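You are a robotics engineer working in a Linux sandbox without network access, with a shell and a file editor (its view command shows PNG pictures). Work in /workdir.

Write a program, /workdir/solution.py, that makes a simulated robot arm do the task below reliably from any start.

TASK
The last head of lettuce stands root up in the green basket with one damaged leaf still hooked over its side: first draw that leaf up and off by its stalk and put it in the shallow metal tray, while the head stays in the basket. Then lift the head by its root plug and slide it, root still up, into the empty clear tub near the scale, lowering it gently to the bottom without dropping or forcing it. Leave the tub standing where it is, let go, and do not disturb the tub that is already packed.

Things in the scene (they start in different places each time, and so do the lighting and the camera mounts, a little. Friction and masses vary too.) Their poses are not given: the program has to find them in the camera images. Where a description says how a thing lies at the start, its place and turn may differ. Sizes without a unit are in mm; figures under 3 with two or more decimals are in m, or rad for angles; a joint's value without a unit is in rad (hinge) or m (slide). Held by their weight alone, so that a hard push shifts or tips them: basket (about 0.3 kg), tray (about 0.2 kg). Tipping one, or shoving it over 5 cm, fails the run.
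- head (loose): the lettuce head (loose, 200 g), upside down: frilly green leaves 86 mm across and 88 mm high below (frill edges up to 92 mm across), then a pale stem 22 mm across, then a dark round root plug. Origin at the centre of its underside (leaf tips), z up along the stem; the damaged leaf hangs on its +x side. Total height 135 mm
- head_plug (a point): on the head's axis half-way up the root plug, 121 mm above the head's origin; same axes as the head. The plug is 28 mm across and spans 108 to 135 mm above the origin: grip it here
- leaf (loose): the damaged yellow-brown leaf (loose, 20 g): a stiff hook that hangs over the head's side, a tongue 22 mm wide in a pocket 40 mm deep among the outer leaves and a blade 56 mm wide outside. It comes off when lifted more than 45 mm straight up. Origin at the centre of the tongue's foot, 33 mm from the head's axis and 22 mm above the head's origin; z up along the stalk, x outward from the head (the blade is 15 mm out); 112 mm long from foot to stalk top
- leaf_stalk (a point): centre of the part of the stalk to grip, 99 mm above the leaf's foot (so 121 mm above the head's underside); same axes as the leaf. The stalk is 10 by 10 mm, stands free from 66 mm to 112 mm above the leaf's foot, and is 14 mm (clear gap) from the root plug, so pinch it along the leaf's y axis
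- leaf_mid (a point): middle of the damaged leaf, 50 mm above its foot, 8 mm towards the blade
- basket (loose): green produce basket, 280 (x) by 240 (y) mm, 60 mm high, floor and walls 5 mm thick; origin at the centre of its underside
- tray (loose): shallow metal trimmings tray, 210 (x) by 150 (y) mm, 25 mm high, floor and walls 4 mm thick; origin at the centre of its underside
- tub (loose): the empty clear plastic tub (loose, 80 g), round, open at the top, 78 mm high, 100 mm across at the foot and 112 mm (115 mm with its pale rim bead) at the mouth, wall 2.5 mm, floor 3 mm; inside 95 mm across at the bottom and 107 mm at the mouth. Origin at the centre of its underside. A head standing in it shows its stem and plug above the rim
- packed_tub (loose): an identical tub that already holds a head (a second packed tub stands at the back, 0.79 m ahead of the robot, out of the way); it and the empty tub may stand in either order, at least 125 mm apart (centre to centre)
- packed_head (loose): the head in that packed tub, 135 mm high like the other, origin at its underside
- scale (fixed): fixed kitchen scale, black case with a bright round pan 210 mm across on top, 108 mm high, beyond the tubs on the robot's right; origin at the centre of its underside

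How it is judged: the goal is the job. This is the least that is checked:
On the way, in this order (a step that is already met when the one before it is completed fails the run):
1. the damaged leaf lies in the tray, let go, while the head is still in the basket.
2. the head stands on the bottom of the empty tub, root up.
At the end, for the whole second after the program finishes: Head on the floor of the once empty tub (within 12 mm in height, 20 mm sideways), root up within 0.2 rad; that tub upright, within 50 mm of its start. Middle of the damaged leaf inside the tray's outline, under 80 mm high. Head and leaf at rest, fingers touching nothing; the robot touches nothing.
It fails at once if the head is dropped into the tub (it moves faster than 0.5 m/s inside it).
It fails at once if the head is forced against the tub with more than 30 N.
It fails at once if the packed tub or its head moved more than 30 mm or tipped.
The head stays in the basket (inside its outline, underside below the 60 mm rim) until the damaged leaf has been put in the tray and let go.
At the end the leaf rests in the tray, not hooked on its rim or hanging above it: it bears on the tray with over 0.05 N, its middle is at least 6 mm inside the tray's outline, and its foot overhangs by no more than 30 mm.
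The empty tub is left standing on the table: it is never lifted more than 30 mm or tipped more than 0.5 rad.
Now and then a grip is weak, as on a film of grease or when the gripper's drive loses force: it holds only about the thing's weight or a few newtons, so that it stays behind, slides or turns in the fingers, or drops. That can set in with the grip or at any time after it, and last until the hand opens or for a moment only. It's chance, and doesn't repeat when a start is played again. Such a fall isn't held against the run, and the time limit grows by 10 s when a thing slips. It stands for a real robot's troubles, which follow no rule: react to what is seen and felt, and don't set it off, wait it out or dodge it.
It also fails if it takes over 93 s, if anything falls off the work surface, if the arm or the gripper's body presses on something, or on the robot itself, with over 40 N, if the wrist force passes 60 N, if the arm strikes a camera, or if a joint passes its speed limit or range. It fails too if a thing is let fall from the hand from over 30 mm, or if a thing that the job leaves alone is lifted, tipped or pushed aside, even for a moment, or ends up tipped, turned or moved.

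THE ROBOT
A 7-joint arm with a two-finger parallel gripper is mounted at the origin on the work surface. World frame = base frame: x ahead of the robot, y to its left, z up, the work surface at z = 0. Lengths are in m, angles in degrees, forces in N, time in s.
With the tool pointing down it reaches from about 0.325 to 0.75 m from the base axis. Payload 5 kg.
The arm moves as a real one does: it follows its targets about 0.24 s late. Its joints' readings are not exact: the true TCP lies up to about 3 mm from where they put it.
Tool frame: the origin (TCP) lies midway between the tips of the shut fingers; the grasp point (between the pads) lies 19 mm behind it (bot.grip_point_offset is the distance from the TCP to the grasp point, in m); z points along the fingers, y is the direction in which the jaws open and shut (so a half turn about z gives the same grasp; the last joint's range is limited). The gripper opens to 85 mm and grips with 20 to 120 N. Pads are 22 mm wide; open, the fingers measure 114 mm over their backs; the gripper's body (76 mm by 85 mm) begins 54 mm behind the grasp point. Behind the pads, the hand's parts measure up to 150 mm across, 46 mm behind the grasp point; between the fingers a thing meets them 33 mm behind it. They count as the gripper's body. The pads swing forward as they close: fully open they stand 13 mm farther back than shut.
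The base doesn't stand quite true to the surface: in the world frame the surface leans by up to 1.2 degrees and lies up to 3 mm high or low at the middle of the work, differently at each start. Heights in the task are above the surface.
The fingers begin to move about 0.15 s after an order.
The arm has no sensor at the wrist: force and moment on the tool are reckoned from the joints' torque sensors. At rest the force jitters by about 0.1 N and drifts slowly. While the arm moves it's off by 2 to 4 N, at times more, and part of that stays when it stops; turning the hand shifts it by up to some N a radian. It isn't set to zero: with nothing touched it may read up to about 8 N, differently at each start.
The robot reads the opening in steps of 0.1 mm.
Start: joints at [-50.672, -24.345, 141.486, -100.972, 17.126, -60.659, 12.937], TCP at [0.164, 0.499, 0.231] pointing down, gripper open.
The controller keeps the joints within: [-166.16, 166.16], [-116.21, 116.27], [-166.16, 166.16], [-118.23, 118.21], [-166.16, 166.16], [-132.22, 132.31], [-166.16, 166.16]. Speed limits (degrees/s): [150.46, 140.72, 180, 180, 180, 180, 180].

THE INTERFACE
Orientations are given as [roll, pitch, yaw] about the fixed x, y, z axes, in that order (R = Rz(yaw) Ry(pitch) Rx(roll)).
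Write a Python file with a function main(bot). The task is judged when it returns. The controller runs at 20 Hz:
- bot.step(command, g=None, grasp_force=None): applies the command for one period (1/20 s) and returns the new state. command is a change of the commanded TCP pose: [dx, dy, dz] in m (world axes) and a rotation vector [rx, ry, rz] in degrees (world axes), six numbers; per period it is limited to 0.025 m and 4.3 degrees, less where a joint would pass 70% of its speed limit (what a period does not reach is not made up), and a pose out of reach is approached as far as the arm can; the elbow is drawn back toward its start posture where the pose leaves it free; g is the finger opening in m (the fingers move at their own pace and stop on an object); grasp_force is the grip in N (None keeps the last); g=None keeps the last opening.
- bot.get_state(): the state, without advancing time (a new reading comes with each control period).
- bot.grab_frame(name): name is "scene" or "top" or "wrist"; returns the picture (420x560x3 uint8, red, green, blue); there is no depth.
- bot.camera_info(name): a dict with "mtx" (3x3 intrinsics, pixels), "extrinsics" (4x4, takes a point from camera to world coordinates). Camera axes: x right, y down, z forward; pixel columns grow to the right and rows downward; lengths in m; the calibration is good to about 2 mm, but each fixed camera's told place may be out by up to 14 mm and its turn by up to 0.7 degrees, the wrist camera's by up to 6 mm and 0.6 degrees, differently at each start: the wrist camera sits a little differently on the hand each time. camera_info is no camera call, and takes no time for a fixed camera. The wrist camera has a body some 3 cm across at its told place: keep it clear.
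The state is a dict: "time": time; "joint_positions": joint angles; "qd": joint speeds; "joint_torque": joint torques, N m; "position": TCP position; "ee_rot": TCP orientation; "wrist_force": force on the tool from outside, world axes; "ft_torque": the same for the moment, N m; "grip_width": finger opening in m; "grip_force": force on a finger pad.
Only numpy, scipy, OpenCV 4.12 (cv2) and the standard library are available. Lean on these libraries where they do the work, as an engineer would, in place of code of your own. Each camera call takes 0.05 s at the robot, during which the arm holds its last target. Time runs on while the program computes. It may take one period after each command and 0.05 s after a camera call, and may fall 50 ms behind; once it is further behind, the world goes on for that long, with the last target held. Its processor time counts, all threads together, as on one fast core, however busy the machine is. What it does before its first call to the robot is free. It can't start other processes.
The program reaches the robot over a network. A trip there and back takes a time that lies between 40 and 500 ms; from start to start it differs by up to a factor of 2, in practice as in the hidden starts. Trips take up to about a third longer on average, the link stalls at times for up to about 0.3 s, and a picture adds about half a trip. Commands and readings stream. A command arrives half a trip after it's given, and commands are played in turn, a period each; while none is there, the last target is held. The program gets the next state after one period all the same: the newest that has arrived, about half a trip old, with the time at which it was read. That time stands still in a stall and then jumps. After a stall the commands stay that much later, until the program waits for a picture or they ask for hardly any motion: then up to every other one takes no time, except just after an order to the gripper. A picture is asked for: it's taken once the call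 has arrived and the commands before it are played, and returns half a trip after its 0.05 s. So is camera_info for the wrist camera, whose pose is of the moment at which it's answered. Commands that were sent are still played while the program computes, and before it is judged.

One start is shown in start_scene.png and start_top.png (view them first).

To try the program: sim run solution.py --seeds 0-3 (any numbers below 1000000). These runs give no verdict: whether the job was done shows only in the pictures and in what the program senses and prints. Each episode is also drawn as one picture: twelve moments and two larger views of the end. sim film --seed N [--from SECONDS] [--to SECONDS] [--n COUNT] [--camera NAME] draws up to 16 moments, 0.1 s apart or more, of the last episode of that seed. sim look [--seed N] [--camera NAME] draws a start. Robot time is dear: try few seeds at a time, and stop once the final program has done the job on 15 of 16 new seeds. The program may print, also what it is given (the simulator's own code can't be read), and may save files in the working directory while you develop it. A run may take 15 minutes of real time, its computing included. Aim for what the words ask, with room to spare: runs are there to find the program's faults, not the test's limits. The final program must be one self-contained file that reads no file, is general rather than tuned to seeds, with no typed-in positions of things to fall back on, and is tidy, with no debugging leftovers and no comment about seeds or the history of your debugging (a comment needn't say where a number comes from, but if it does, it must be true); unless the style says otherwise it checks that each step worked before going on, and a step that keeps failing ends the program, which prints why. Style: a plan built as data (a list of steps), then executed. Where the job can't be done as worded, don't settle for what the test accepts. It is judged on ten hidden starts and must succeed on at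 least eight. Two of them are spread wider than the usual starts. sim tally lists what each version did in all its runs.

View /workdir/start_scene.png

View /workdir/start_top.png

```bash
cd /workdir; ls -la; sim --help; sim run --help; sim look --help; sim film --help; nproc; python3 -V
```

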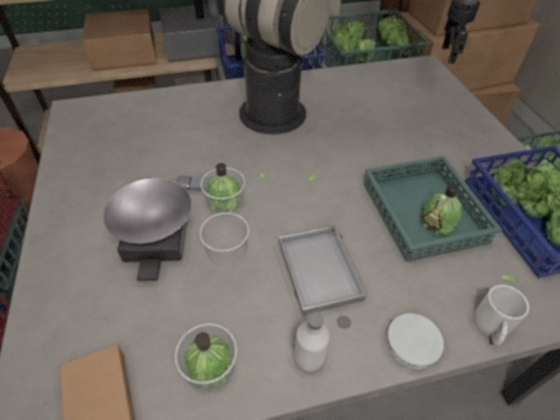

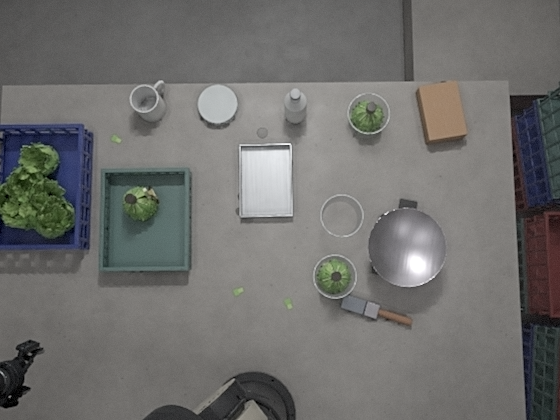

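```text
total 600
drwxr-xr-x  3 agent agent   4096 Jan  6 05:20 .
drwxr-xr-x 23 root  root    4096 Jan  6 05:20 ..
drwxr-xr-x  2 agent agent   4096 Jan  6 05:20 pics
-rw-r--r--  1 agent agent 294838 Jan  1  1970 start_scene.png
-rw-r--r--  1 agent agent 305509 Jan  1  1970 start_top.png
usage: sim [-h] {run,look,film,tally} ...

positional arguments:
  {run,look,film,tally}

options:
  -h, --help            show this help message and exit
usage: sim run [-h] [--seeds SEEDS] [--film] program

positional arguments:
  program

options:
  -h, --help     show this help message and exit
  --seeds SEEDS
  --film
usage: sim look [-h] [--seed SEED] [--camera CAMERA]

options:
  -h, --help       show this help message and exit
  --seed SEED
  --camera CAMERA
usage: sim film [-h] [--seed SEED] [--from START] [--to STOP] [--n N]
                [--camera CAMERA]

options:
  -h, --help       show this help message and exit
  --seed SEED
  --from START
  --to STOP
  --n N
  --camera CAMERA
4
Python 3.13.15
```

```bash
cd /workdir; for s in 1 2 3; do sim look --seed $s; done; sim look --seed 1 --camera wrist; ls pics; python3 -c "import scipy,matplotlib"; sim tally
```

```text
picture: /workdir/pics/look_1.png
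picture: /workdir/pics/look_2.png
picture: /workdir/pics/look_3.png
picture: /workdir/pics/look_4.png
look_1.png
look_2.png
look_3.png
look_4.png
no runs yet
Traceback (most recent call last):
  File "<string>", line 1, in <module>
    import scipy,matplotlib
ModuleNotFoundError: No module named 'matplotlib'
```

```bash
cd /workdir; for s in 4 5 6 7 8 9 10 11 12 13 14 15; do sim look --seed $s --camera top; done; python3 -c "
import cv2,numpy as np
for i in range(1,6): print(cv2.imread(f'pics/look_{i}.png').shape)
im=[cv2.imread(f'pics/look_{i}.png') for i in range(5,17)]
cv2.imwrite('m.png',np.vstack([np.hstack(im[i*3:i*3+3]) for i in range(4)]))"
```

View /workdir/m.png

View /workdir/pics/look_4.png

View /workdir/pics/look_1.png

```text
picture: /workdir/pics/look_5.png
picture: /workdir/pics/look_6.png
picture: /workdir/pics/look_7.png
picture: /workdir/pics/look_8.png
picture: /workdir/pics/look_9.png
picture: /workdir/pics/look_10.png
picture: /workdir/pics/look_11.png
picture: /workdir/pics/look_12.png
picture: /workdir/pics/look_13.png
picture: /workdir/pics/look_14.png
picture: /workdir/pics/look_15.png
picture: /workdir/pics/look_16.png
(420, 560, 3)
(420, 560, 3)
(420, 560, 3)
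(420, 560, 3)
(420, 560, 3)
```

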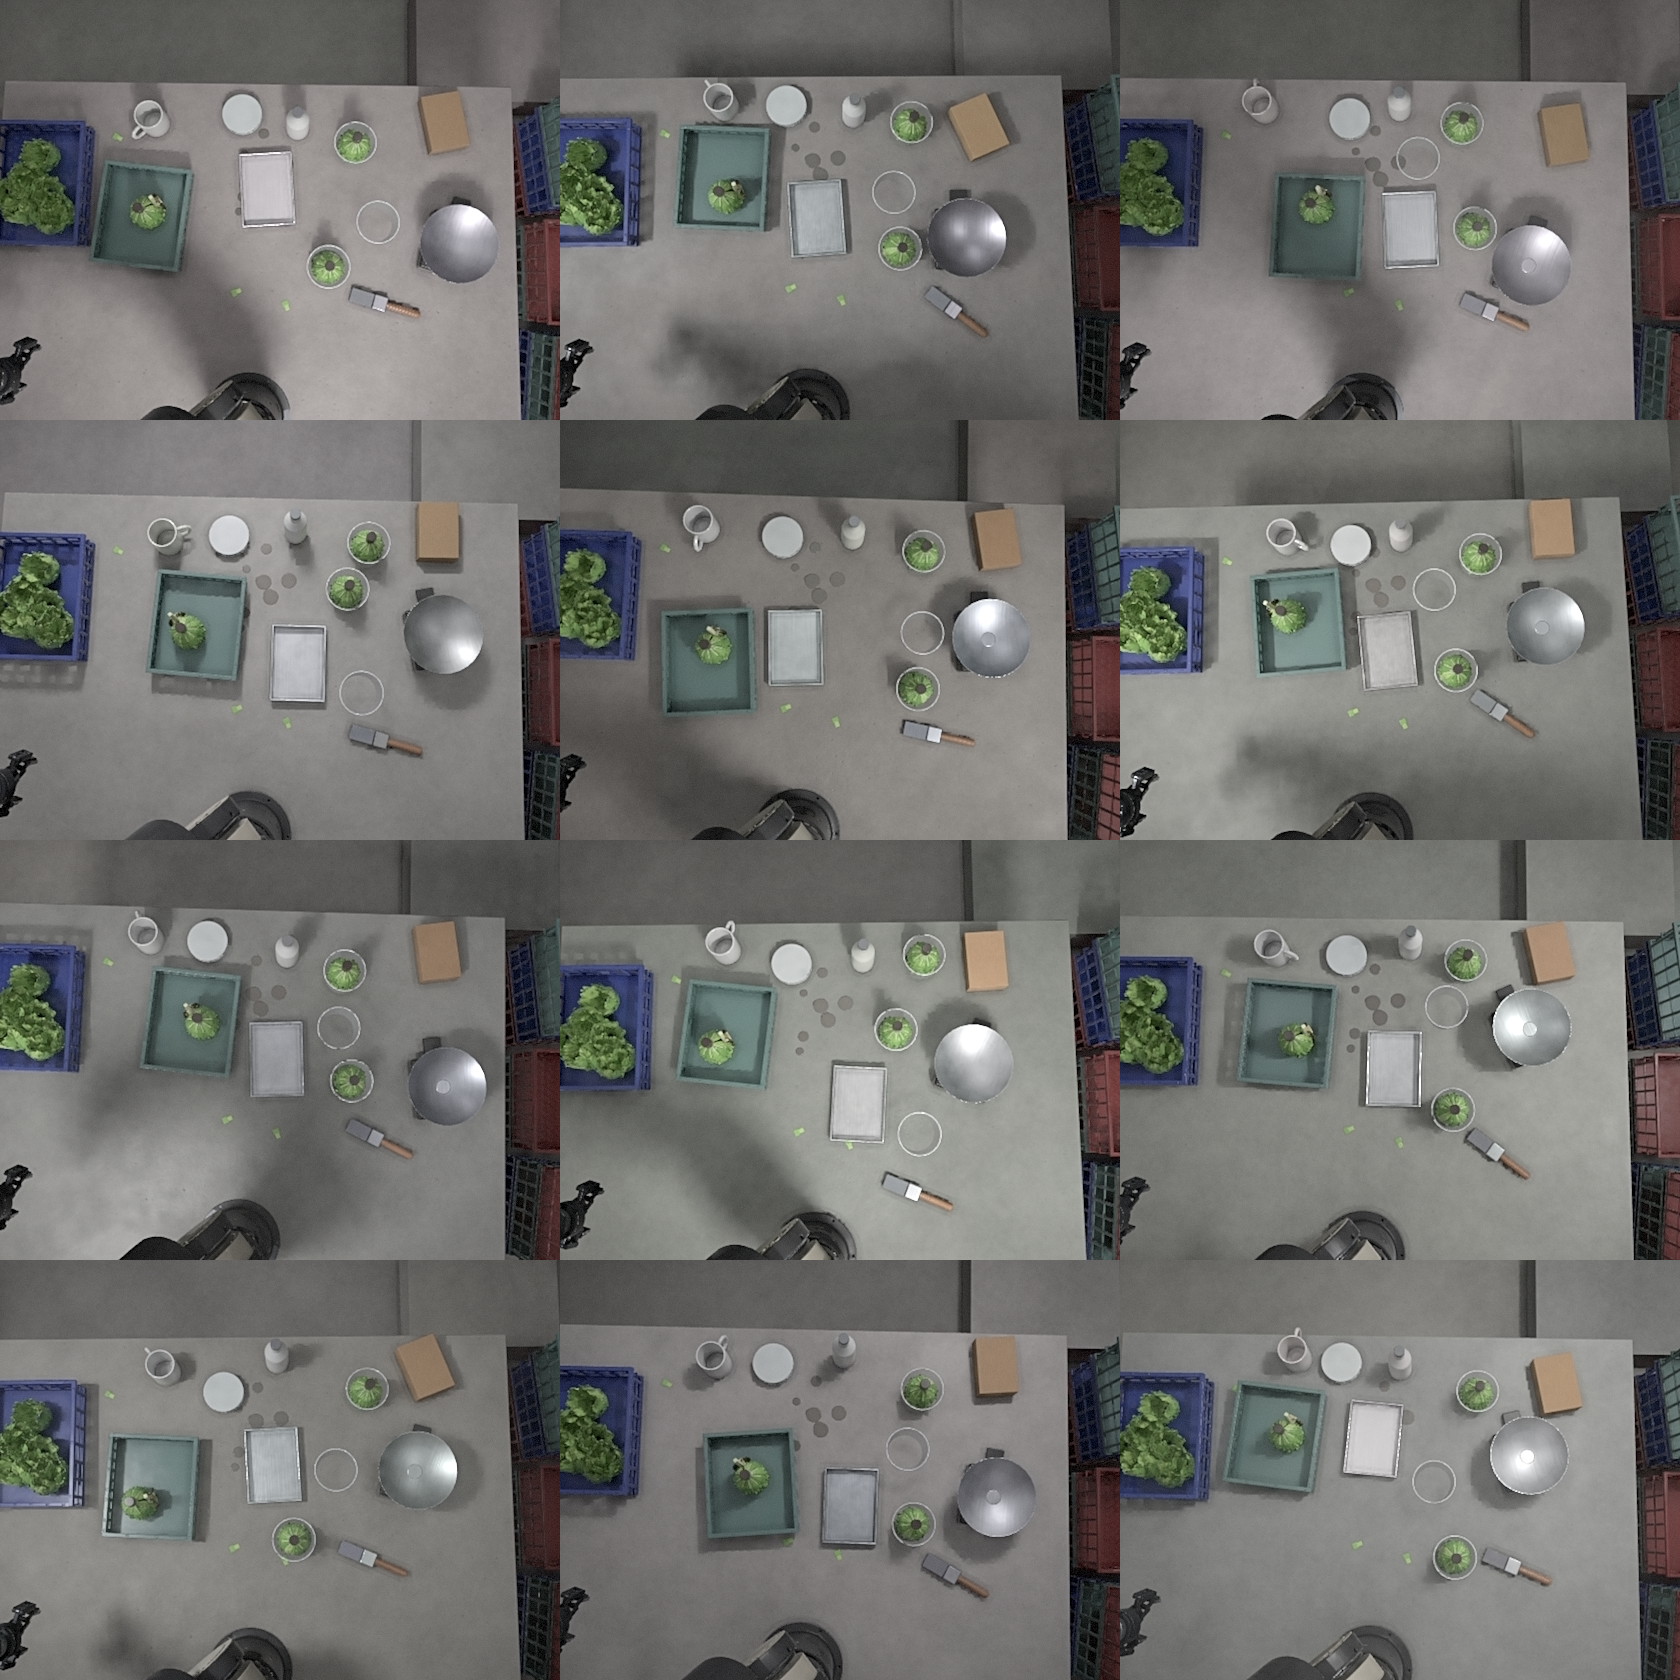

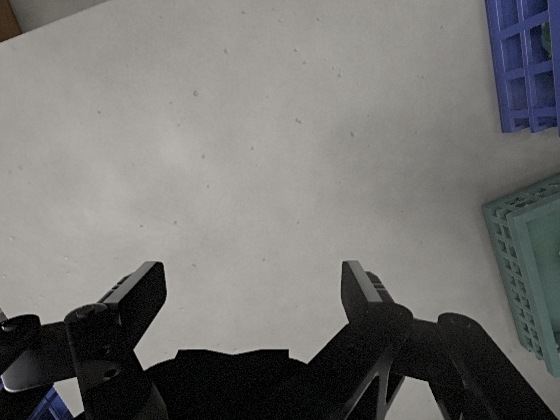

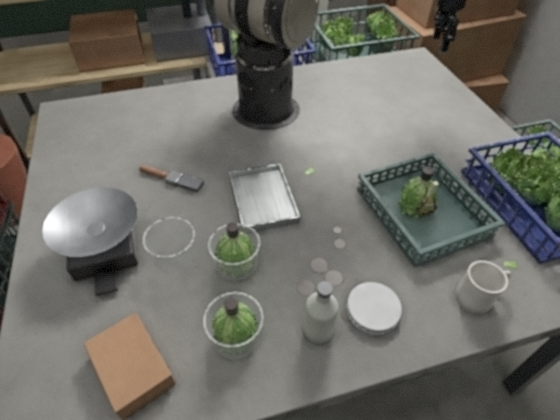

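```bash
cd /workdir; mkdir -p d; cat > probe.py <<'E'
import numpy as np, cv2, pickle
np.set_printoptions(precision=4,suppress=True)
def main(bot):
    s=bot.get_state(); print(s, bot.grip_point_offset, [a for a in dir(bot) if a[0]!='_'])
    out={}
    for n in ['top','scene','wrist']:
        c=bot.camera_info(n); print(n,c); out[n]=(bot.grab_frame(n),c); print(bot.get_state()['time'])
    out['s']=s
    pickle.dump(out,open('d/probe.pkl','wb'))
E
sim run probe.py --seeds 0
```

```text
seed 0: ran (2.48 s)
  peaks (forces smoothed over 0.04 s; joint_speed as a share of its limit): {'wrist_N': 0.04, 'joint_speed': 0.0}
  printed:
    {'time': 0.0, 'joint_positions': array([ -50.6725,  -24.3701,  141.4961, -100.9747,   17.1285,  -60.6604,
             12.9386]), 'qd': array([-0.0529, -0.0203, -0.0484,  0.0101,  0.0295,  0.0701, -0.0031]), 'joint_torque': array([  0.3681,  56.9467, -11.1603,  26.9941,  -1.4093,  -0.8971,
            -0.1081]), 'position': array([0.1635, 0.4988, 0.2311]), 'ee_rot': array([179.9806,   0.0246,  71.8517]), 'wrist_force': array([ 1.8601,  2.3754, -3.9023]), 'ft_torque': array([ 0.2977, -0.4725, -0.1469]), 'grip_force': 0.0, 'grip_width': 0.085407} 0.0187 ['PlanningError', 'camera_info', 'get_state', 'grab_frame', 'grip_point_offset', 'step']
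    top {'mtx': array([[543.7126,   0.    , 289.0574],
           [  0.    , 543.7126, 219.0675],
           [  0.    ,   0.    ,   1.    ]]), 'extrinsics': array([[-0.013 , -0.9951,  0.0977,  0.394 ],
           [-0.9999,  0.014 ,  0.0091, -0.1387],
           [-0.0104, -0.0976, -0.9952,  1.5266],
           [ 0.    ,  0.    ,  0.    ,  1.    ]])}
    0.2333
    scene {'mtx': array([[417.7188,   0.    , 278.8334],
           [  0.    , 417.7188, 203.2796],
           [  0.    ,   0.    ,   1.    ]]), 'extrinsics': array([[ 0.2402,  0.7306, -0.6391,  1.1751],
           [ 0.9705, -0.1677,  0.173 , -0.2889],
           [ 0.0193, -0.6619, -0.7494,  0.8779],
           [ 0.    ,  0.    ,  0.    ,  1.    ]])}
    0.5667
    wrist {'mtx': array([[292.4993,   0.    , 280.4073],
           [  0.    , 292.4993, 209.6934],
           [  0.    ,   0.    ,   1.    ]]), 'extrinsics': array([[ 0.9502, -0.3003, -0.0838,  0.1948],
           [-0.3118, -0.9161, -0.2521,  0.5598],
           [-0.001 ,  0.2657, -0.9641,  0.3735],
           [ 0.    ,  0.    ,  0.    ,  1.    ]])}
    1.1
1 run
```

```bash
cd /workdir; for s in $(seq 16 39); do sim look --seed $s --camera top >/dev/null; done; ls pics | wc -l; python3 -c "
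import cv2,numpy as np
im=[cv2.imread(f'pics/look_{i}.png')[50:330,60:520] for i in range(17,41)]
cv2.imwrite('m.png',np.vstack([np.hstack(im[i*4:i*4+4]) for i in range(6)]))
cv2.imwrite('z.png',cv2.resize(cv2.imread('start_top.png')[70:330,80:460],None,fx=4,fy=4,interpolation=cv2.INTER_CUBIC))"
```

View /workdir/m.png

View /workdir/z.png

```text
40
```

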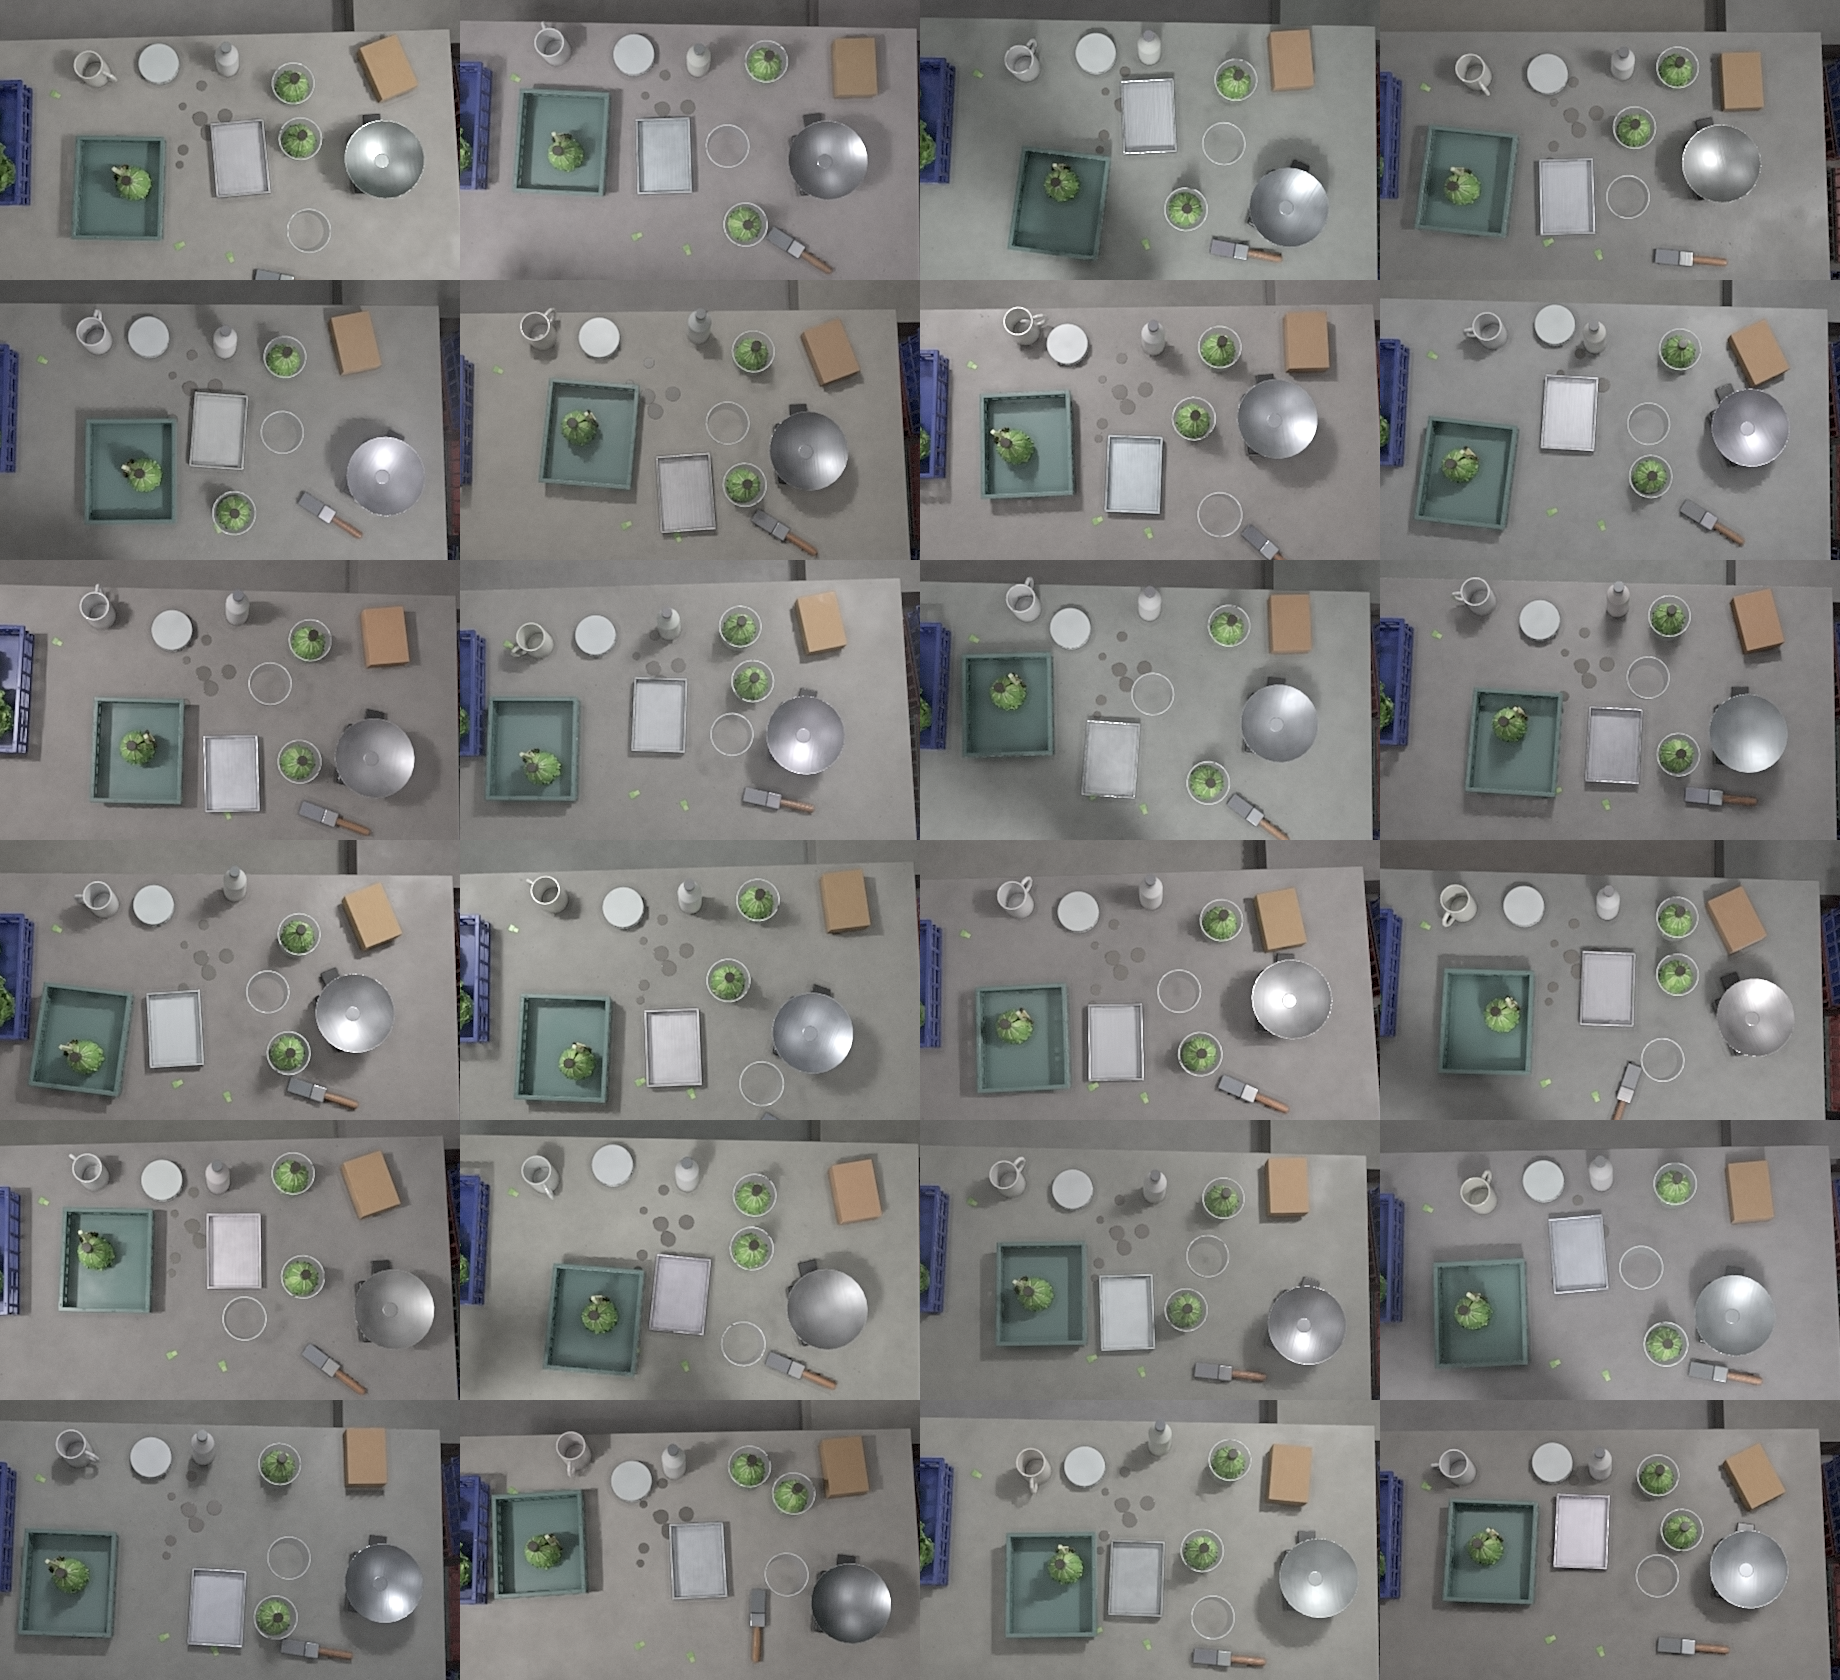

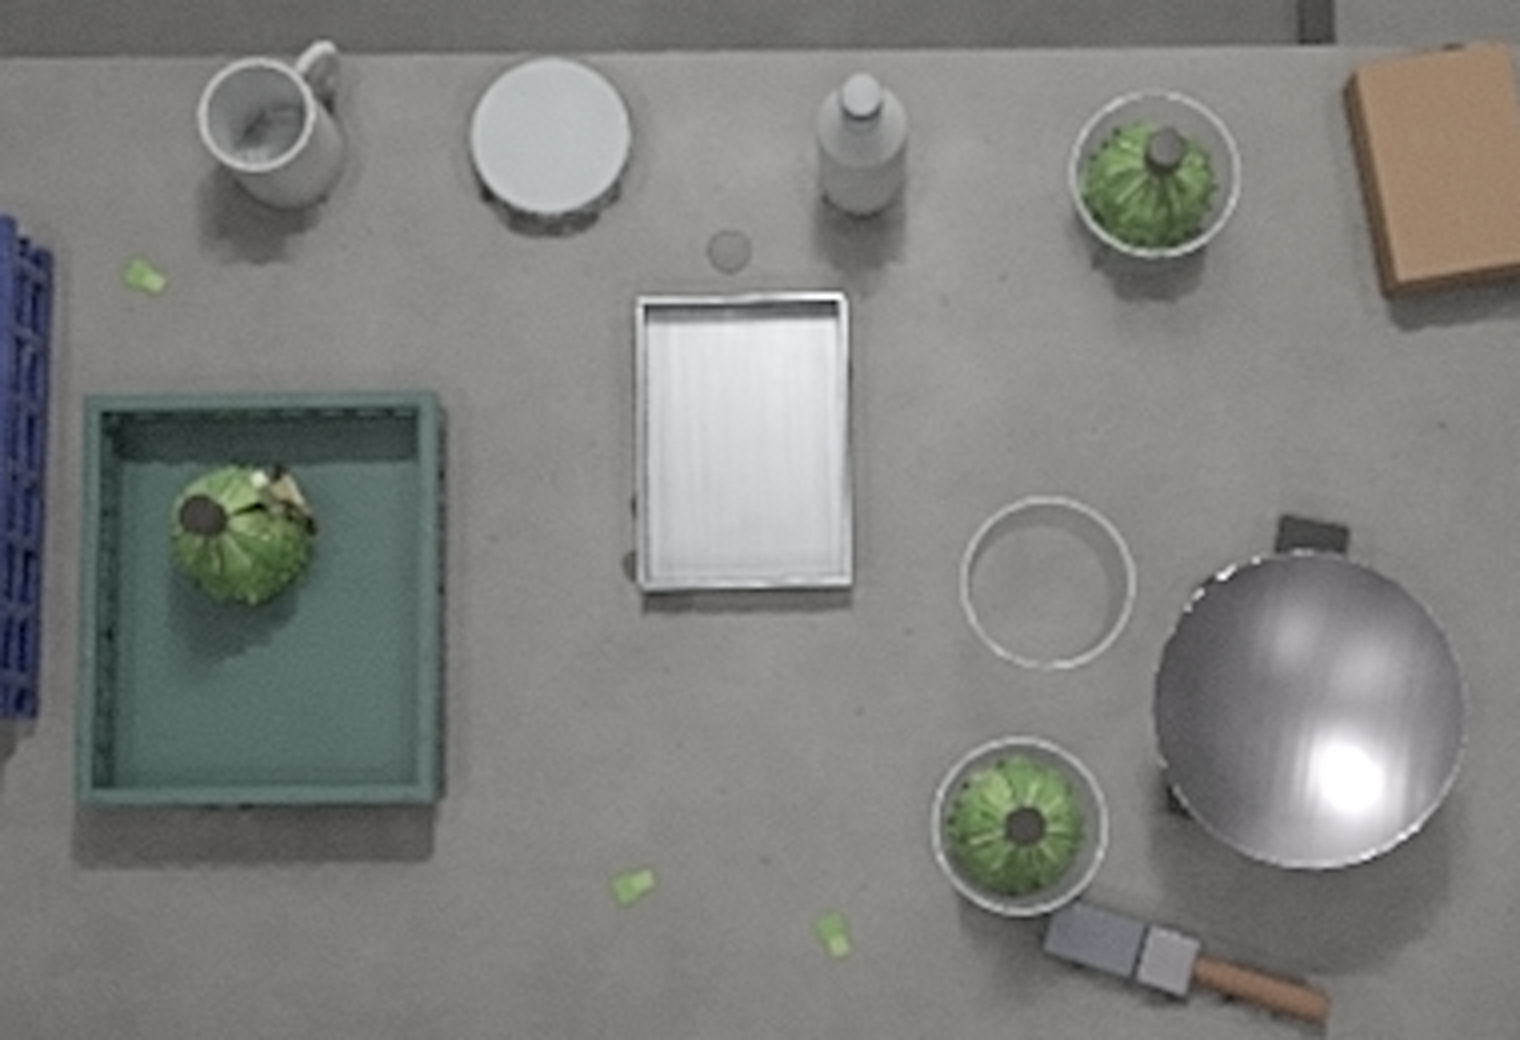

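```bash
cd /workdir; cat > p0.py <<'E'
"""Take the damaged leaf off the lettuce, lay it in the tray, then pack the head in the empty tub."""
from dataclasses import dataclass

import cv2
import numpy as np
from scipy.optimize import least_squares
from scipy.spatial.transform import Rotation

cv2.setNumThreads(1)

# Sizes of the things (m).
BASKET_FLOOR, BASKET_RIM = 0.005, 0.060
TRAY_SIZE, TRAY_FLOOR, TRAY_RIM = (0.210, 0.150), 0.004, 0.025
TUB_FLOOR, TUB_RIM, BEAD_RADIUS = 0.003, 0.078, 0.056
HEAD_HEIGHT, HEAD_RADIUS, PLUG_RADIUS, PLUG_MID = 0.135, 0.046, 0.014, 0.121
STALK_OFFSET, STALK_WIDTH, STALK_MID, LEAF_LENGTH = 0.033, 0.010, 0.099, 0.112

UP = np.array([0.0, 0.0, 1.0])
PERIOD = 0.05


class StepFailed(Exception):
    """A step did not do what it should."""


def unit(v):
    return v / np.linalg.norm(v)


def heading(angle):
    return np.array([np.cos(angle), np.sin(angle), 0.0])


def bearing(v):
    return np.arctan2(v[1], v[0])


def wrap(angle):
    return (angle + np.pi) % (2 * np.pi) - np.pi


def at_height(p, z):
    return np.array([p[0], p[1], z])


def gap(a, b):
    """Horizontal distance."""
    return np.hypot(a[0] - b[0], a[1] - b[1])


def hand_rotation(yaw, lean=0.0):
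    """Fingers down, camera side toward yaw; a positive lean swings the fingertips toward yaw."""
    return Rotation.from_euler("xyz", [np.pi, -lean, yaw])


# ---------------------------------------------------------------- pictures

@dataclass
class View:
    image: np.ndarray
    mtx: np.ndarray
    pose: np.ndarray

    def project(self, points):
        local = (np.asarray(points) - self.pose[:3, 3]) @ self.pose[:3, :3] @ self.mtx.T
        return local[..., :2] / local[..., 2:]

    def on_plane(self, pixels, z):
        pixels = np.asarray(pixels, float)
        rays = np.concatenate([pixels, np.ones_like(pixels[..., :1])], -1)
        rays = rays @ np.linalg.inv(self.mtx).T @ self.pose[:3, :3].T
        return self.pose[:3, 3] + rays * (z - self.pose[2, 3]) / rays[..., 2:]


class Map:
    """A view redrawn to scale on a level plane; rows run along the heading yaw."""

    def __init__(self, view, centre, half, cell, yaw=0.0):
        size = int(2 * half / cell) + 1
        rows, cols = cell * heading(yaw), cell * heading(yaw + np.pi / 2)
        self.cell, self.axes = cell, np.array([cols, rows])
        self.origin = centre - (size - 1) / 2 * (rows + cols)
        plane = np.column_stack([cols, rows, self.origin - view.pose[:3, 3]])
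        self.image = cv2.warpPerspective(
            view.image, view.mtx @ view.pose[:3, :3].T @ plane, (size, size),
            flags=cv2.INTER_LINEAR | cv2.WARP_INVERSE_MAP, borderMode=cv2.BORDER_REPLICATE)

    def point(self, pixel):
        return self.origin + np.asarray(pixel, float) @ self.axes

    def pixel(self, point):
        return (point - self.origin) @ self.axes.T / self.cell ** 2

    def grey(self):
        return cv2.cvtColor(self.image, cv2.COLOR_RGB2GRAY).astype(np.float32)

    def disc(self, diameter):
        size = int(diameter / self.cell) | 1
        return cv2.getStructuringElement(cv2.MORPH_ELLIPSE, (size, size))


def colour_mask(image, hue, saturation, value=25):
    hsv = cv2.cvtColor(image, cv2.COLOR_RGB2HSV)
    return cv2.inRange(hsv, (hue[0], saturation, value), (hue[1], 255, 255))


def lettuce_mask(image):
    return colour_mask(image, (33, 58), 85)


def outlines(mask):
    """Outer contours, largest first."""
    found = cv2.findContours(mask, cv2.RETR_EXTERNAL, cv2.CHAIN_APPROX_NONE)[0]
    return sorted(found, key=cv2.contourArea, reverse=True)


def find_basket(view, centre):
    """Corners of the green basket's rim."""
    chart = Map(view, at_height(centre, BASKET_RIM), 0.65, 0.003)
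    mask = cv2.morphologyEx(colour_mask(chart.image, (62, 95), 45), cv2.MORPH_OPEN, chart.disc(0.01))
    for outline in outlines(cv2.morphologyEx(mask, cv2.MORPH_CLOSE, chart.disc(0.02))):
        box = cv2.minAreaRect(outline)
        if 0.20 < min(box[1]) * chart.cell and max(box[1]) * chart.cell < 0.34:
            return chart.point(cv2.boxPoints(box))
    raise StepFailed("the basket is not to be seen")


def find_heads(view, centre):
    """Centres of all single heads of lettuce."""
    chart = Map(view, at_height(centre, 0.055), 0.65, 0.003)
    mask = cv2.morphologyEx(lettuce_mask(chart.image), cv2.MORPH_CLOSE, chart.disc(0.012))
    circles = [cv2.minEnclosingCircle(o) for o in outlines(mask)
               if cv2.contourArea(o) * chart.cell ** 2 > 0.002]
    return [chart.point(c) for c, radius in circles if radius * chart.cell < 0.07]


def find_tray(view, centre, half, yaws, cell):
    """Centre and heading of the rectangle of the tray's size whose four sides all show as edges."""
    along, across = (int(round((s - 0.004) / 2 / cell)) for s in TRAY_SIZE)
    best = (0.0, None, None)
    for yaw in yaws:
        chart = Map(view, at_height(centre, TRAY_RIM), half, cell, yaw)
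        grey = np.log(chart.grey() + 10)
        sides = []
        for axis, offset, length in ((0, along, across), (1, across, along)):
            edge = np.minimum(np.abs(cv2.Sobel(grey, cv2.CV_32F, axis, 1 - axis)), 0.8)
            edge = cv2.blur(edge, (3, 2 * length + 1) if axis else (2 * length + 1, 3))
            sides += [np.roll(edge, shift, axis) for shift in (offset, -offset)]
        score = (sides[0] * sides[1] * sides[2] * sides[3])[along:-along, along:-along]
        _, peak, _, pixel = cv2.minMaxLoc(score)
        if peak > best[0]:
            best = (peak, chart.point(np.add(pixel, along)), yaw)
    if best[0] ** 0.25 < 0.15:
        raise StepFailed("the tray is not to be seen")
    return best[1], best[2], best[0] ** 0.25


def find_empty_tub(view, centre, half, cell):
    """Centre of the thin pale ring of the rim's size that has no lettuce in it."""
    chart = Map(view, at_height(centre, TUB_RIM), half, cell)
    ridge = cv2.morphologyEx(np.log(chart.grey() + 10), cv2.MORPH_TOPHAT, chart.disc(0.013))
    radius = BEAD_RADIUS / cell
    reach = int(radius) + 4
    distance = np.hypot(*np.mgrid[-reach:reach + 1, -reach:reach + 1])
    ring = np.exp(-((distance - radius) * cell / 0.003) ** 2)
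    flanks = np.exp(-((abs(distance - radius) * cell - 0.008) / 0.003) ** 2)
    score = cv2.filter2D(np.minimum(ridge, 0.15), -1, ring / ring.sum() - flanks / flanks.sum())
    green = cv2.blur(lettuce_mask(chart.image), (reach, reach))
    score[green > 50] = 0
    _, peak, _, pixel = cv2.minMaxLoc(score)
    if peak < 0.03:
        raise StepFailed("the empty tub is not to be seen")
    s2=score.copy(); cv2.circle(s2,pixel,10,0,-1)
    return chart.point(pixel), peak, s2.max()
E
cat > t0.py <<'E'
from p0 import *
import pickle,time
c=pickle.load(open('d/probe.pkl','rb'))['top'][1]
ims=[]
for i in range(5,41):
    im=cv2.imread(f'pics/look_{i}.png'); v=View(im[...,::-1].copy(),c['mtx'],c['extrinsics'])
    t=time.process_time(); C=np.array([.5,0,0])
    b=find_basket(v,C); h=find_heads(v,C); tr=find_tray(v,C,.45,np.radians(np.arange(-45,46,3)),.003); tb=find_empty_tub(v,C,.55,.0025)
    print(i,b.mean(0)[:2].round(2),[tuple(map(float,x[:2].round(2))) for x in h],tr[0][:2].round(2),round(np.degrees(tr[1])),round(tr[2],2),tb[0][:2].round(2),round(tb[1],3),round(tb[2],3),round(time.process_time()-t,2))
    for p in [*b,*h,tr[0],tb[0]]: cv2.circle(im,tuple(v.project(p).round().astype(int)),3,(0,0,255),-1)
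    ims.append(cv2.resize(im[50:330,60:520],None,fx=.65,fy=.65))
cv2.imwrite('m.png',np.vstack([np.hstack(ims[i*6:i*6+6]) for i in range(6)]))
E
python3 t0.py
```

View /workdir/m.png

```text
Traceback (most recent call last):
  File "/workdir/t0.py", line 8, in <module>
    b=find_basket(v,C); h=find_heads(v,C); tr=find_tray(v,C,.45,np.radians(np.arange(-45,46,3)),.003); tb=find_empty_tub(v,C,.55,.0025)
  File "/workdir/p0.py", line 125, in find_basket
    raise StepFailed("the basket is not to be seen")
p0.StepFailed: the basket is not to be seen
```

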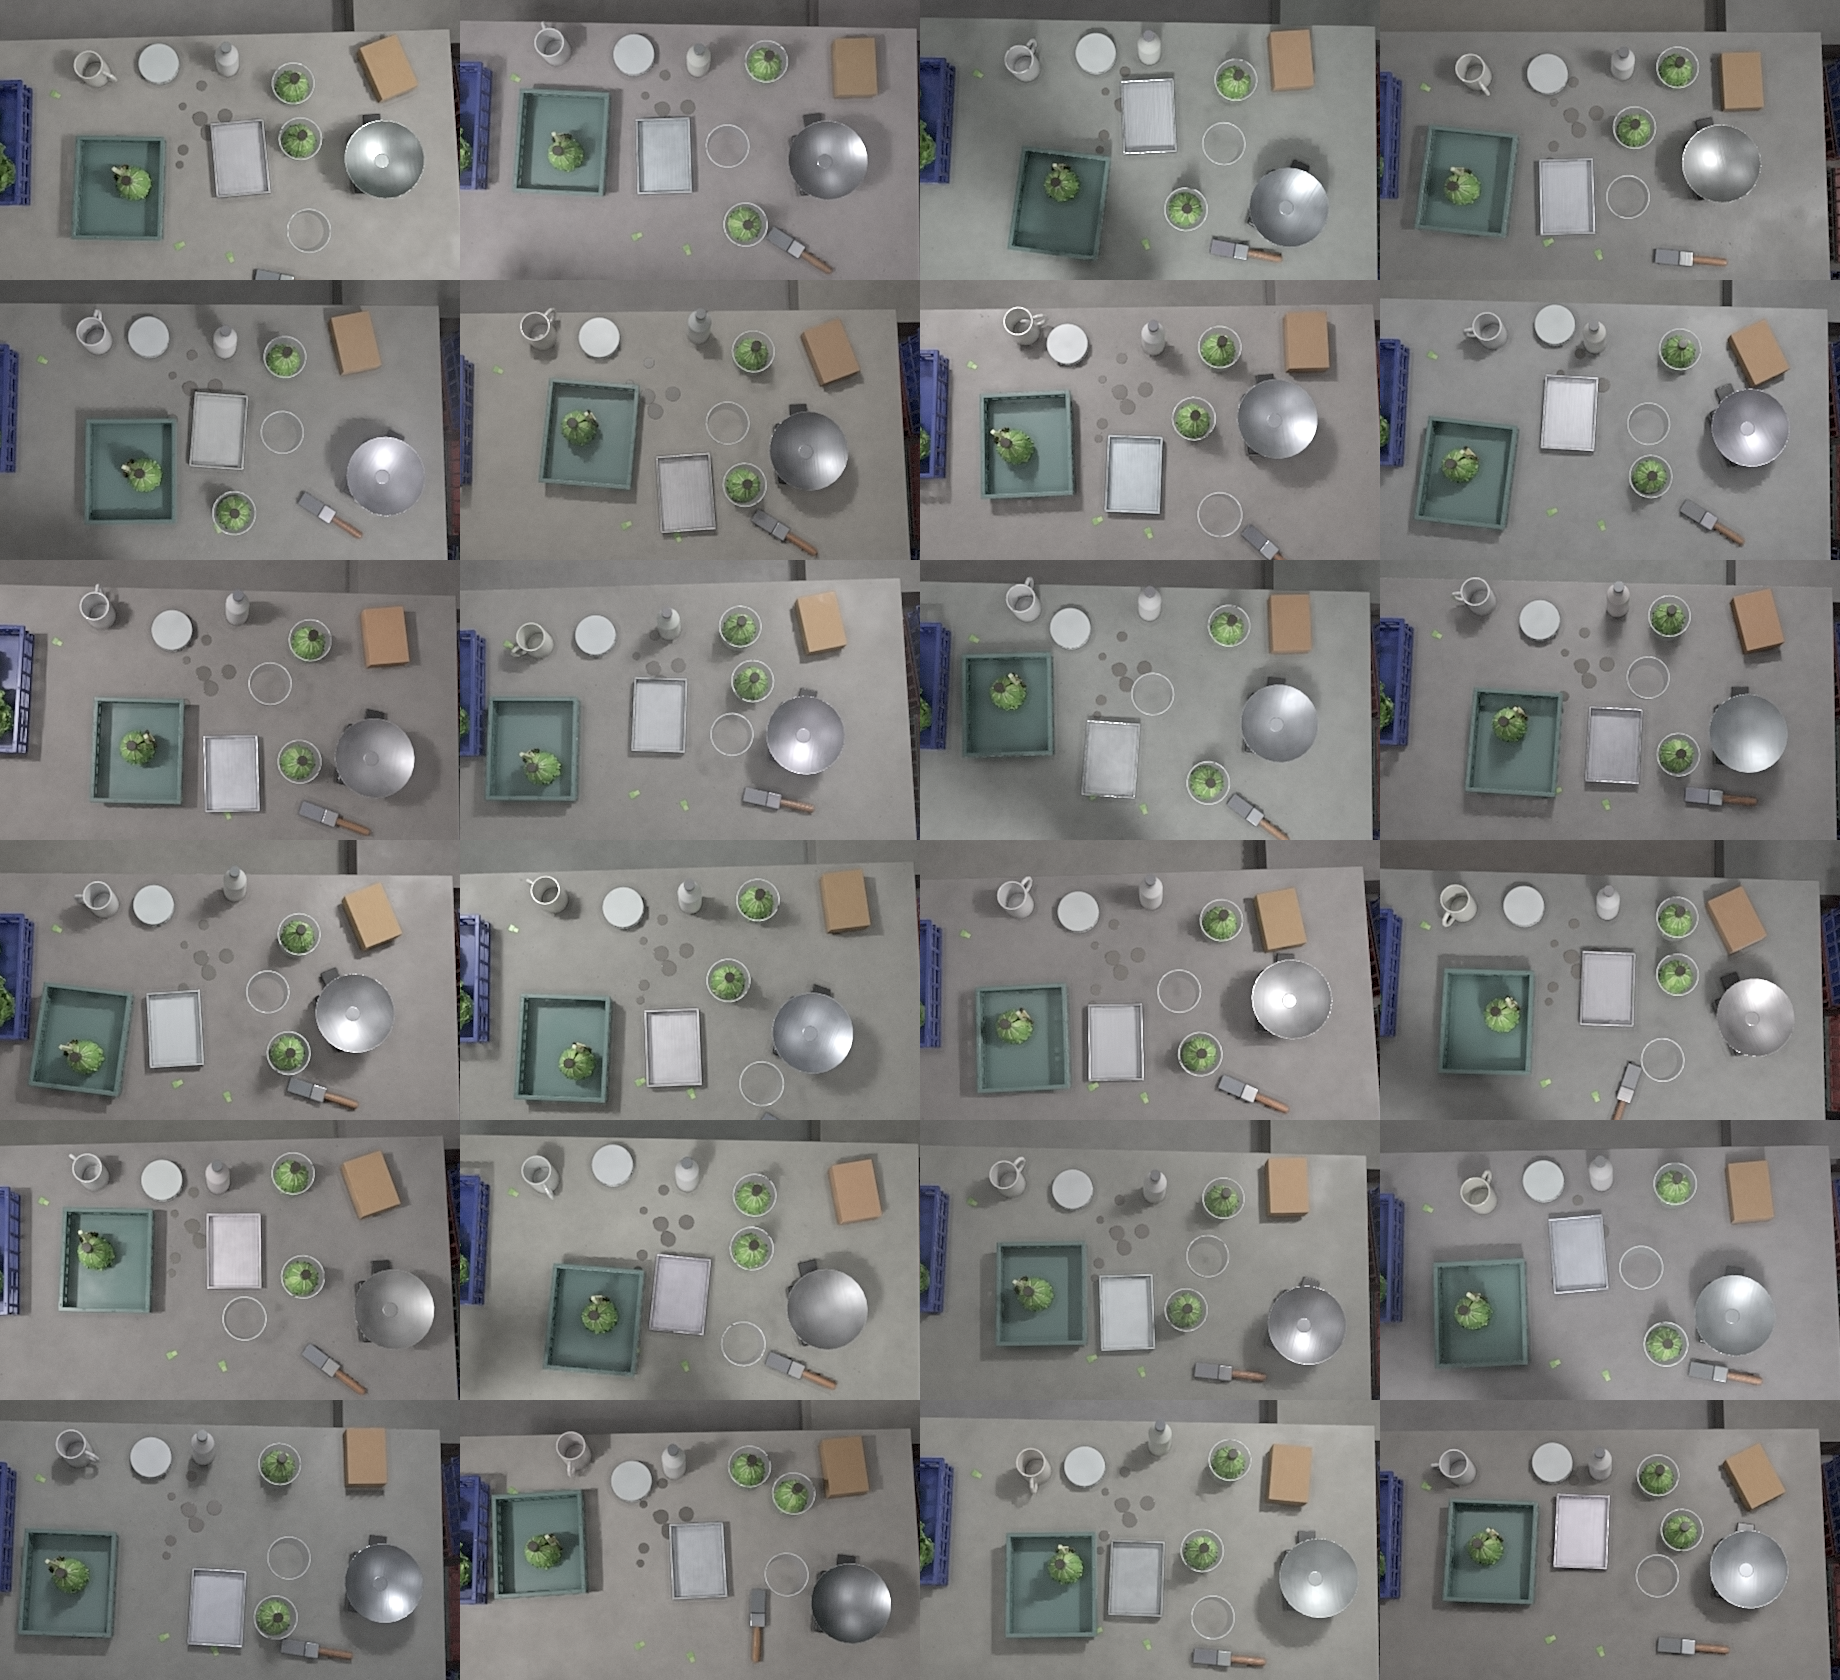

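```bash
cd /workdir; python3 -c "
from p0 import *
for i in range(5,41):
    im=cv2.imread(f'pics/look_{i}.png')[100:300,90:260]; h=cv2.cvtColor(cv2.blur(im,(3,3)),cv2.COLOR_BGR2HSV).reshape(-1,3)
    k=h[(h[:,0]>60)&(h[:,0]<100)&(h[:,1]>25)]; g=h[(h[:,0]>30)&(h[:,0]<60)&(h[:,1]>70)]
    print(i,len(k),np.percentile(k,[5,50,95],axis=0).T.ravel().astype(int),np.percentile(g,[5,50,95],axis=0).T.ravel().astype(int),np.median(h[h[:,1]<25],0))
"
```

```text
5 8001 [ 80  84  86  31  43  58  60  87 120] [ 41  45  51  72  87 103  91 131 164] [  5.  12. 137.]
6 8335 [ 82  86  87  32  44  63  57 117 132] [ 42  46  52  72  87 110  75 122 173] [ 15.   9. 139.]
7 8048 [ 81  85  87  31  42  49  60  83 109] [ 42  46  52  72  84  97  87 118 139] [  6.  10. 113.]
8 8036 [ 83  87  88  30  39  57  65 120 136] [ 43  47  52  73  87 105  72 113 164] [ 15.   7. 145.]
9 8551 [ 80  84  86  33  46  55  63  95 112] [ 41  46  51  73  87 102  90 137 166] [ 17.  14. 123.]
10 7845 [ 78  83  85  30  39  55  70 134 151] [ 42  46  51  72  88 104  76 129 194] [ 30.   8. 151.]
11 7951 [ 81  85  87  30  41  49  67 102 121] [ 45  46  50  72  84  96  94 129 165] [ 30.   5. 120.]
12 8172 [ 78  83  85  31  45  55  83 120 138] [ 41  45  50  72  84 102 110 164 191] [ 40.  11. 134.]
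13 8162 [ 79  86  88  30  40  52  68 105 120] [ 41  46  53  72  86 104  71 122 162] [ 30.   8. 132.]
14 6082 [ 80  86  88  27  33  41  68 124 141] [ 43  46  52  72  80  92  83 115 149] [ 23.   9. 136.]
15 8196 [ 82  86  88  31  43  55  49  92 106] [ 41  46  52  72  87 107  60 105 151] [  0.   6. 124.]
16 7864 [ 78  84  85  28  37  47  71 113 127] [ 43  47  50  72  83  97  90 134 168] [ 40.   4. 136.]
17 8038 [ 81  85  87  33  46  54  75 102 116] [ 43  47  53  72  86  99  68 139 168] [ 20.  11. 137.]
18 7884 [ 82  87  88  28  37  44  71 126 143] [ 45  47  51  71  81  91  94 128 174] [105.   8. 150.]
19 7904 [ 80  85  86  33  45  61  56  85 110] [ 42  47  52  72  87 105  67 102 132] [ 53.   7. 120.]
20 8292 [ 81  85  87  30  42  49  71  99 112] [ 42  46  50  72  85 100  94 133 157] [ 30.   5. 117.]
21 8296 [ 82  87  88  32  44  53  66 101 114] [ 42  46  51  72  84  99  81 138 169] [ 20.   6. 121.]
22 7410 [ 78  84  86  27  33  39  68 117 129] [ 42  46  51  71  77  88  78  99 155] [ 19.  15. 138.]
23 7889 [ 81  87  88  28  35  55  61 128 148] [ 42  46  51  73  88 104  80 113 170] [ 10.   9. 153.]
24 8408 [ 82  85  87  31  41  53  68 106 118] [ 40  46  52  72  87 107  76 116 166] [ 30.   2. 138.]
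25 7179 [ 81  86  88  27  34  43  66 122 134] [ 41  45  51  72  85 103  68 110 165] [  9.  12. 142.]
26 7784 [ 81  87  88  29  36  49  78 107 133] [ 44  47  51  71  83  96  89 140 172] [ 18.   7. 142.]
27 8243 [ 81  85  87  31  43  58  60  89 116] [ 42  46  51  73  88 103  88 124 150] [ 50.   5. 126.]
28 8014 [ 81  86  86  30  39  51  69 105 118] [ 39  45  52  72  86 108  68  98 149] [ 10.   6. 127.]
29 8044 [ 79  85  87  32  44  55  65  96 121] [ 43  47  51  72  89 104  74 141 176] [ 12.  11. 136.]
30 7421 [ 79  84  86  30  40  58  60 131 146] [ 42  46  52  72  86 106  71 111 184] [ 25.   9. 154.]
31 8089 [ 80  84  86  29  37  45  77 112 125] [ 41  45  49  72  84  98  94 139 169] [  8.   8. 129.]
32 8421 [ 81  85  86  31  44  53  71 105 128] [ 41  45  49  72  84 100 104 155 184] [ 30.   4. 130.]
33 7161 [ 78  84  86  27  38  53  62 131 149] [ 41  46  52  73  90 108  66 115 177] [ 12.   9. 145.]
34 8277 [ 81  86  87  31  40  53  67  99 123] [ 41  46  52  72  86 102  78 113 137] [ 26.  11. 152.]
35 7847 [ 80  85  86  29  36  41  65 102 116] [ 44  47  50  72  82  93  85 131 158] [ 30.   9. 122.]
36 8471 [ 81  85  87  30  41  48  66  96 131] [ 43  47  51  72  83  94  99 134 160] [150.   4. 136.]
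37 7758 [ 83  88  90  30  37  50  63  98 111] [ 44  47  51  73  88 104  67 106 148] [ 30.   4. 124.]
38 8117 [ 80  85  86  28  39  58  52 116 134] [ 42  45  50  72  89 109  62 108 161] [ 17.  12. 148.]
39 8201 [ 78  85  87  31  40  48  72 108 125] [ 42  47  52  71  83  96  86 129 172] [ 25.  10. 138.]
40 7796 [ 81  85  86  29  37  55  51 106 120] [ 41  45  50  72  87 105  72 117 152] [ 15.  11. 118.]
```

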